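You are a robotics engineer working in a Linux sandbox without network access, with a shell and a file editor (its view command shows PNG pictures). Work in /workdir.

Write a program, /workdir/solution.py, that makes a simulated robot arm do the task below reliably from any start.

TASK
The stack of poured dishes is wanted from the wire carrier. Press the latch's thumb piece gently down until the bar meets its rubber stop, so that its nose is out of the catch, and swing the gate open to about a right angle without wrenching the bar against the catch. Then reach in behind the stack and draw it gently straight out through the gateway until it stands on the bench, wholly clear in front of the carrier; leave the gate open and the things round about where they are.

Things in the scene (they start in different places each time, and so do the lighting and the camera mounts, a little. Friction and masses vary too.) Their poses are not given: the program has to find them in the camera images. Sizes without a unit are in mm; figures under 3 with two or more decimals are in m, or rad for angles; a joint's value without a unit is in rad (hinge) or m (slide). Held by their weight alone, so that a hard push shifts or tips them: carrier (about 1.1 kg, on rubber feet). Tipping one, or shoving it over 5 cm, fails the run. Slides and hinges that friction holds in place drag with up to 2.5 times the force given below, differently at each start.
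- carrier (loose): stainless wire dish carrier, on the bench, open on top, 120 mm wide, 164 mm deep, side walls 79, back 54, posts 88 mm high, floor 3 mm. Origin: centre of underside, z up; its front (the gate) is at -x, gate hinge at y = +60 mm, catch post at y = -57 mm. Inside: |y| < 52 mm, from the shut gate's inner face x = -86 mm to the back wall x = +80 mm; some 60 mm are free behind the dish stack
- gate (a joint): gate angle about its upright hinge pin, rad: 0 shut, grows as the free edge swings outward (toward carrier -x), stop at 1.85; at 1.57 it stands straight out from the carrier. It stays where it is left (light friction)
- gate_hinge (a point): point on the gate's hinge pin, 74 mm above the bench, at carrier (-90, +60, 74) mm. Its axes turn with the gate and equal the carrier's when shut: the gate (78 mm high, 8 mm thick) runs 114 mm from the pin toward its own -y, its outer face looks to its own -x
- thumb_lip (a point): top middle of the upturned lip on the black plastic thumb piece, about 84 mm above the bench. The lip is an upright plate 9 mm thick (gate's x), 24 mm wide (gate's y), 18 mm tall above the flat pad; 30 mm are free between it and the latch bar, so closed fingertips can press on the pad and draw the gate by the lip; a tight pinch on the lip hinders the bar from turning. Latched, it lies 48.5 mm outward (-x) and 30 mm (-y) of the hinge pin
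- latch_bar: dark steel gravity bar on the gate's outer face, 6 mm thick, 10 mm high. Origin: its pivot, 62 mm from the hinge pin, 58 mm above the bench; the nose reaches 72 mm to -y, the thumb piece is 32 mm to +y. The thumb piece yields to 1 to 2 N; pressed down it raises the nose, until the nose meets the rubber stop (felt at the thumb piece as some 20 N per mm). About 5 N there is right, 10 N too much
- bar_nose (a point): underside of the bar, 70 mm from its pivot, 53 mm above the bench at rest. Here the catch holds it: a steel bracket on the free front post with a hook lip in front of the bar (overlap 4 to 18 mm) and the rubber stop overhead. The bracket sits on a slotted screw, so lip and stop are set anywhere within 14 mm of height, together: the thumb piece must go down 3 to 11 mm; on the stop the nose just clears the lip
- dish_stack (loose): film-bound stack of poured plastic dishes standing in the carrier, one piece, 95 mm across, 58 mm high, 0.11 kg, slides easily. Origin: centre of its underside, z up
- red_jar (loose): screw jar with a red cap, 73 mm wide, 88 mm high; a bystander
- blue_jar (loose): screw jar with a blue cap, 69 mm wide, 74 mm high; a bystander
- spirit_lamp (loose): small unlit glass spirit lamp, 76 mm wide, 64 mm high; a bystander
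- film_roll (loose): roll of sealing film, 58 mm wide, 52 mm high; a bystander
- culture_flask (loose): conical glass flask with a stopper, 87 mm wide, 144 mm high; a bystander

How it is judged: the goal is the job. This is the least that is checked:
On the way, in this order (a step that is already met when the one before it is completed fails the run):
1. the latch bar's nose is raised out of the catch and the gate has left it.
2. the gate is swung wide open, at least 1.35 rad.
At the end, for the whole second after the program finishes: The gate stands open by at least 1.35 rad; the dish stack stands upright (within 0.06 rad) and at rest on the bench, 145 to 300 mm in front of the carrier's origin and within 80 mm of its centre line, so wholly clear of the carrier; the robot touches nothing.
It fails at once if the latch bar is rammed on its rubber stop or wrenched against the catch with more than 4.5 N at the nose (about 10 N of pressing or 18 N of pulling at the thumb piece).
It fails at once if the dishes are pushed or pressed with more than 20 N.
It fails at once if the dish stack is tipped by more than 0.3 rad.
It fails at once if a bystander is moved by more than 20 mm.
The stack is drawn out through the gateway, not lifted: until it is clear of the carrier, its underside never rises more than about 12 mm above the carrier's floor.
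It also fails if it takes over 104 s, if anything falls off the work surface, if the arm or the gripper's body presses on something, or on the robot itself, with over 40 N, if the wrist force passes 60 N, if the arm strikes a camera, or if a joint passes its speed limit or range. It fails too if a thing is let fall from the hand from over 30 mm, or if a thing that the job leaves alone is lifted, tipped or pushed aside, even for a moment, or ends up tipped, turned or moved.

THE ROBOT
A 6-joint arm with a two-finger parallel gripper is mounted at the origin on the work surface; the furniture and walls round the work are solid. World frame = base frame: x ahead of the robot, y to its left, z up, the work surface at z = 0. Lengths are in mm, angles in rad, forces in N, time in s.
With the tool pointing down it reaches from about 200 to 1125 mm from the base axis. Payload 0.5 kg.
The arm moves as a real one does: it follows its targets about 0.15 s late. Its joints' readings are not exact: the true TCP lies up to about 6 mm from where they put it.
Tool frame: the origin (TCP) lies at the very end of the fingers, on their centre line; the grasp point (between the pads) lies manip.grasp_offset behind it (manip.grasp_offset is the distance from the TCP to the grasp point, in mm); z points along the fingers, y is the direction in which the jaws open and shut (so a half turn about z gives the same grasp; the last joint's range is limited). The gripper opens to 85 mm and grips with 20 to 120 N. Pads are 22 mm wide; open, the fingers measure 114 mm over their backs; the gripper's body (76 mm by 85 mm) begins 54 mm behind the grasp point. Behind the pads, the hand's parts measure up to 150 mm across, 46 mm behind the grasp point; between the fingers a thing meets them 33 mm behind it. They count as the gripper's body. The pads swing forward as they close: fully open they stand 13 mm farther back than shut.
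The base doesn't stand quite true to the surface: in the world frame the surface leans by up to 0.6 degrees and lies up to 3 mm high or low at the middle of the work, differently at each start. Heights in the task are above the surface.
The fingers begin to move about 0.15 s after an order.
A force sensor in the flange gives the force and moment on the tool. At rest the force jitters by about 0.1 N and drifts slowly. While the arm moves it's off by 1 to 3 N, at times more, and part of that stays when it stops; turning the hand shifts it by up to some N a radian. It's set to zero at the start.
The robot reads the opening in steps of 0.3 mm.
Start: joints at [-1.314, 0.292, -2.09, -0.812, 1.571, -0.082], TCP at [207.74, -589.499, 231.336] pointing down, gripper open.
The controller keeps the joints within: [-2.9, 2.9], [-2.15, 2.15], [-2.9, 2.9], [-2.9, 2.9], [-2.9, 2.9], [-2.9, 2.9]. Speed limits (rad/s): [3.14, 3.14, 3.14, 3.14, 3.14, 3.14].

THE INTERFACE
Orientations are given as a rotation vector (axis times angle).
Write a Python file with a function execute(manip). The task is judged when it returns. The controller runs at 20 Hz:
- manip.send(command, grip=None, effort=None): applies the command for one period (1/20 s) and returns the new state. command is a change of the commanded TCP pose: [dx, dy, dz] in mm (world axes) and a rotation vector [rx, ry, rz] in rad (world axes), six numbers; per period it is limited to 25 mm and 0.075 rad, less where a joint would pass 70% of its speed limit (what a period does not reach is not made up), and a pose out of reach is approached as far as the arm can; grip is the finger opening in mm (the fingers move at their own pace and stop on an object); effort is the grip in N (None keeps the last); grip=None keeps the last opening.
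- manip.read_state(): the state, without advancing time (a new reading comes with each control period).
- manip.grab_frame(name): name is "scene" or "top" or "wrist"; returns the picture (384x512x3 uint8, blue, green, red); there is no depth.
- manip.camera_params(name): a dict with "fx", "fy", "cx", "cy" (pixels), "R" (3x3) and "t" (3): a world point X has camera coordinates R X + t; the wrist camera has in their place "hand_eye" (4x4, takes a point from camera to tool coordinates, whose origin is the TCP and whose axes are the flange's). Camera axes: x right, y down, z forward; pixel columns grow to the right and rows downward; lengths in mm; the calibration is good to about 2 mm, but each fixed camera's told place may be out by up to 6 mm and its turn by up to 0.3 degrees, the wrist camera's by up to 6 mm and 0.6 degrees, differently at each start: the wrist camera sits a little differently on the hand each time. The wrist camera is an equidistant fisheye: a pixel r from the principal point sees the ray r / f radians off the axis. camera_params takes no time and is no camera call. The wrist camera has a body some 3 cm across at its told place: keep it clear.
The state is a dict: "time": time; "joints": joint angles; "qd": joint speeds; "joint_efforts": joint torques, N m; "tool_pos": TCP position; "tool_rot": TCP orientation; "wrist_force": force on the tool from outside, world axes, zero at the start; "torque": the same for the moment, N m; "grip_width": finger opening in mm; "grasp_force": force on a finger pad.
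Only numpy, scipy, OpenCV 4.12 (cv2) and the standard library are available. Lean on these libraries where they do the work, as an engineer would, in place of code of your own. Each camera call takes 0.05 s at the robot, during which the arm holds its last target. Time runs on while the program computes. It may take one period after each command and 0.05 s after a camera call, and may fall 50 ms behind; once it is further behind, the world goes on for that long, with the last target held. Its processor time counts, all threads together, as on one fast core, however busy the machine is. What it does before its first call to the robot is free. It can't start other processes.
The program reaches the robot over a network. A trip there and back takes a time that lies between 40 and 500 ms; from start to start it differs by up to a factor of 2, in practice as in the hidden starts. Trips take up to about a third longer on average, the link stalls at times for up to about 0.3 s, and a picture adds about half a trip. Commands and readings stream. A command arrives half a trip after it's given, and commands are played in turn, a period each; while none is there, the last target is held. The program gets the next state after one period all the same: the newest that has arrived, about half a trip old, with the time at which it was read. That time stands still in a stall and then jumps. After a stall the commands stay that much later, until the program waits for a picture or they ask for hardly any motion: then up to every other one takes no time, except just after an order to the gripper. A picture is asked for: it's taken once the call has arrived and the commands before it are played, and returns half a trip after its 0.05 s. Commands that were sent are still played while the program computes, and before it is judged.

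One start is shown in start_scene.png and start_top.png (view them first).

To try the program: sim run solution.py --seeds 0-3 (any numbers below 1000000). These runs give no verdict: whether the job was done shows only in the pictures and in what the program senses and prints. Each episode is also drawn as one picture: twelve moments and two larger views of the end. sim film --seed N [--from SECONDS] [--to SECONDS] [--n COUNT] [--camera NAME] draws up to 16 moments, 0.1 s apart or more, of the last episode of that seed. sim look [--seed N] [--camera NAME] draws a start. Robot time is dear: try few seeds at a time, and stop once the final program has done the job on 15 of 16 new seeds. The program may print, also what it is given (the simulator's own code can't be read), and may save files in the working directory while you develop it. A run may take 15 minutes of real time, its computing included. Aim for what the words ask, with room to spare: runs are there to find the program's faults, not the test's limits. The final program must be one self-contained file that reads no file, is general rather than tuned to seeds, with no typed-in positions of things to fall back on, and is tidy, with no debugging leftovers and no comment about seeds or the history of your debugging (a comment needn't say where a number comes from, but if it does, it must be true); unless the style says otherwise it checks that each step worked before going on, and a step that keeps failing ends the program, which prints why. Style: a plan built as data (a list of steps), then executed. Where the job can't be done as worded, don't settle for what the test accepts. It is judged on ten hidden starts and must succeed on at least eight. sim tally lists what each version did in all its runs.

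View /workdir/start_scene.png

View /workdir/start_top.png

```bash
cd /workdir; ls -la; sim --help; sim run --help; sim film --help; sim look --help; nproc; python3 --version
```

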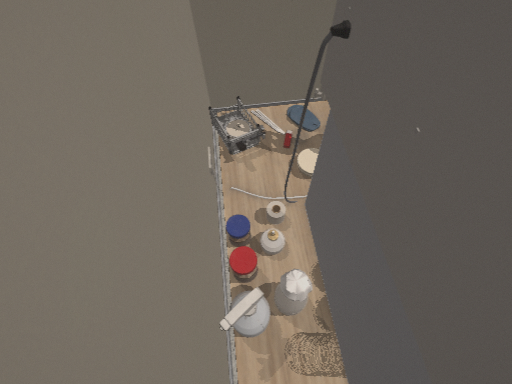

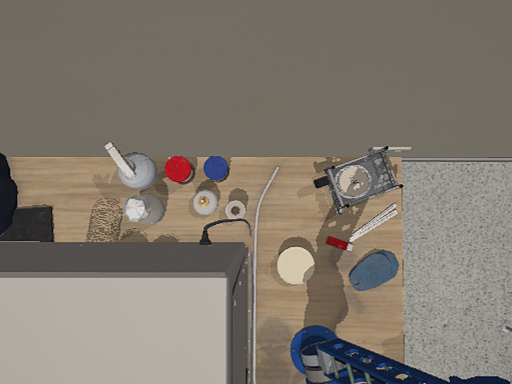

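```text
total 532
drwxr-xr-x  3 agent agent   4096 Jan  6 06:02 .
drwxr-xr-x 23 root  root    4096 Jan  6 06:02 ..
drwxr-xr-x  2 agent agent   4096 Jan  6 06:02 pics
-rw-r--r--  1 agent agent 255130 Jan  1  1970 start_scene.png
-rw-r--r--  1 agent agent 272336 Jan  1  1970 start_top.png
usage: sim [-h] {run,look,film,tally} ...

positional arguments:
  {run,look,film,tally}

options:
  -h, --help            show this help message and exit
usage: sim run [-h] [--seeds SEEDS] [--film] program

positional arguments:
  program

options:
  -h, --help     show this help message and exit
  --seeds SEEDS
  --film
usage: sim film [-h] [--seed SEED] [--from START] [--to STOP] [--n N]
                [--camera CAMERA]

options:
  -h, --help       show this help message and exit
  --seed SEED
  --from START
  --to STOP
  --n N
  --camera CAMERA
usage: sim look [-h] [--seed SEED] [--camera CAMERA]

options:
  -h, --help       show this help message and exit
  --seed SEED
  --camera CAMERA
4
Python 3.13.15
```

```bash
cd /workdir; ls pics; for s in 0 1 2 3; do sim look --seed $s; done; sim look --seed 0 --camera wrist; ls pics; python3 -c "import cv2,scipy,numpy;print(cv2.__version__,scipy.__version__,numpy.__version__)"; python3 -c "import matplotlib"
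```

```text
picture: /workdir/pics/look_1.png
picture: /workdir/pics/look_2.png
picture: /workdir/pics/look_3.png
picture: /workdir/pics/look_4.png
picture: /workdir/pics/look_5.png
look_1.png
look_2.png
look_3.png
look_4.png
look_5.png
4.12.0 1.16.1 2.3.5
Traceback (most recent call last):
  File "<string>", line 1, in <module>
    import matplotlib
ModuleNotFoundError: No module named 'matplotlib'
```

View /workdir/pics/look_1.png

View /workdir/pics/look_2.png

View /workdir/pics/look_3.png

View /workdir/pics/look_4.png

View /workdir/pics/look_5.png

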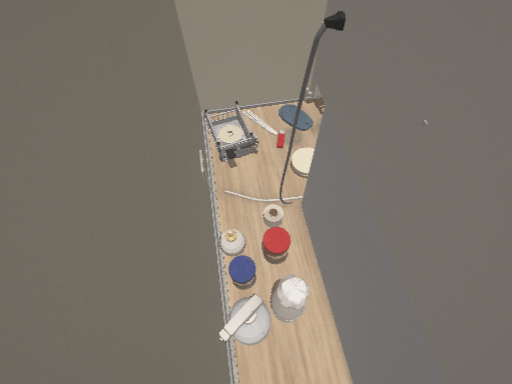

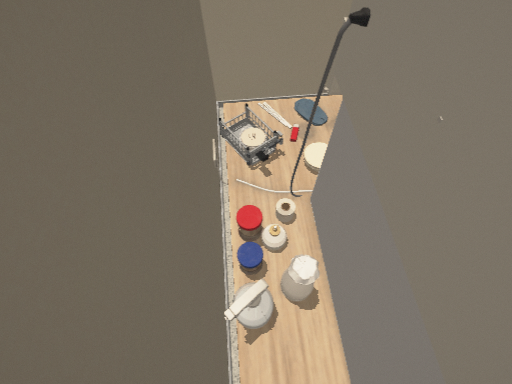

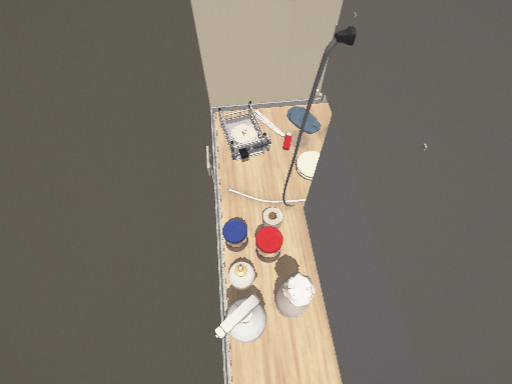

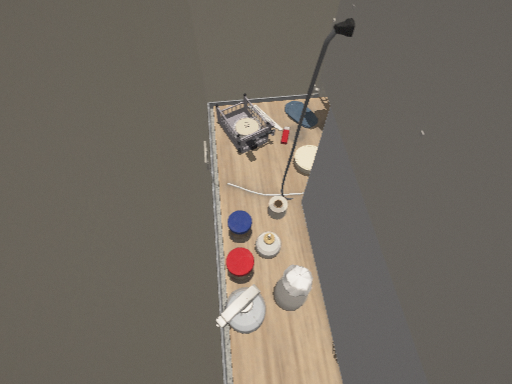

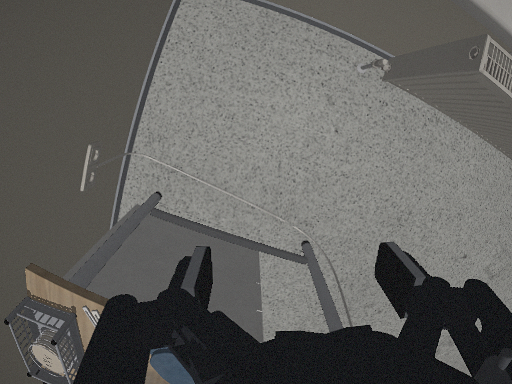

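```bash
cd /workdir; mkdir -p dev; cat > dev/probe0.py <<'E'
import numpy as np, cv2, pickle, time, os
def execute(manip):
    s=manip.read_state(); print(s)
    d={'state':s}
    for n in ('scene','top','wrist'):
        d[n]=manip.grab_frame(n); d[n+'_p']=manip.camera_params(n); print(n,d[n+'_p'], manip.read_state()['time'])
    print(manip.grasp_offset, [a for a in dir(manip) if not a.startswith('_')], os.getcwd())
    for i in range(4):
        print(manip.send([0]*6)['time'])
    k=0
    while os.path.exists(f'/workdir/dev/p0_{k}.pkl'): k+=1
    pickle.dump(d,open(f'/workdir/dev/p0_{k}.pkl','wb'))
E
sim run dev/probe0.py --seeds 0-0; ls dev pics
```

```text
seed 0: ran (3.59 s)
  peaks (forces smoothed over 0.04 s; joint_speed as a share of its limit): {'wrist_N': 0.06, 'joint_speed': 0.0}
  printed:
    {'time': 0.0, 'joints': array([-1.31381518,  0.29267006, -2.09173225, -0.81106002,  1.57080192,
           -0.08184634]), 'qd': array([ 0.00054614,  0.00023394, -0.00130512, -0.00058751, -0.00108582,
           -0.0005357 ]), 'joint_efforts': array([-3.28439778e-02, -2.25772271e+01,  9.33988293e+00, -1.76737056e+00,
           -4.28040219e-03,  2.14605317e-03]), 'tool_pos': array([ 207.51591971, -588.68069547,  230.16239251]), 'tool_rot': array([-2.56284392,  1.81414527,  0.00305709]), 'wrist_force': array([0., 0., 0.]), 'torque': array([-5.57705091e-05, -7.84708880e-04,  4.74678562e-04]), 'grasp_force': 0.0, 'grip_width': 85.544}
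    scene {'fx': 284.8547481963016, 'fy': 284.8547481963016, 'cx': 257.9557917507273, 'cy': 191.4479239468681, 'R': array([[-0.98348855,  0.18079521, -0.00796028],
           [ 0.15975882,  0.84670997, -0.50750306],
           [-0.08501407, -0.50039517, -0.86161318]]), 't': array([ 396.19823878, -178.23193191, 1037.32333027])} 0.4417
    top {'fx': 473.00392200679073, 'fy': 473.00392200679073, 'cx': 257.0119722334763, 'cy': 197.64037512881208, 'R': array([[ 0.0026885 , -0.99998815, -0.0040579 ],
           [-0.99841461, -0.00245608, -0.05623369],
           [ 0.05622306,  0.00420265, -0.99840939]]), 't': array([ 205.53101655,  471.10772473, 1369.79705432])} 1.0667
    wrist {'fx': 297.3186396354542, 'fy': 297.3186396354542, 'cx': 254.68744362774154, 'cy': 188.0619658924676, 'hand_eye': array([[ 5.44158667e-04, -9.57407091e-01, -2.88741002e-01,
             7.48255036e+01],
           [ 9.99999852e-01,  5.27832917e-04,  1.34402831e-04,
            -1.79780585e+01],
           [ 2.37287826e-05, -2.88741032e-01,  9.57407236e-01,
            -1.41941048e+02],
           [ 0.00000000e+00,  0.00000000e+00,  0.00000000e+00,
             1.00000000e+00]])} 1.7
    18.700000000000003 ['IKError', 'camera_params', 'grab_frame', 'grasp_offset', 'read_state', 'send'] /workdir
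    1.75
    1.8
    1.85
    1.9
seed 0 drawn, picture: /workdir/pics/film_1_0.png
1 run
dev:
p0_0.pkl
probe0.py

pics:
film_1_0.png
look_1.png
look_2.png
look_3.png
look_4.png
look_5.png
```

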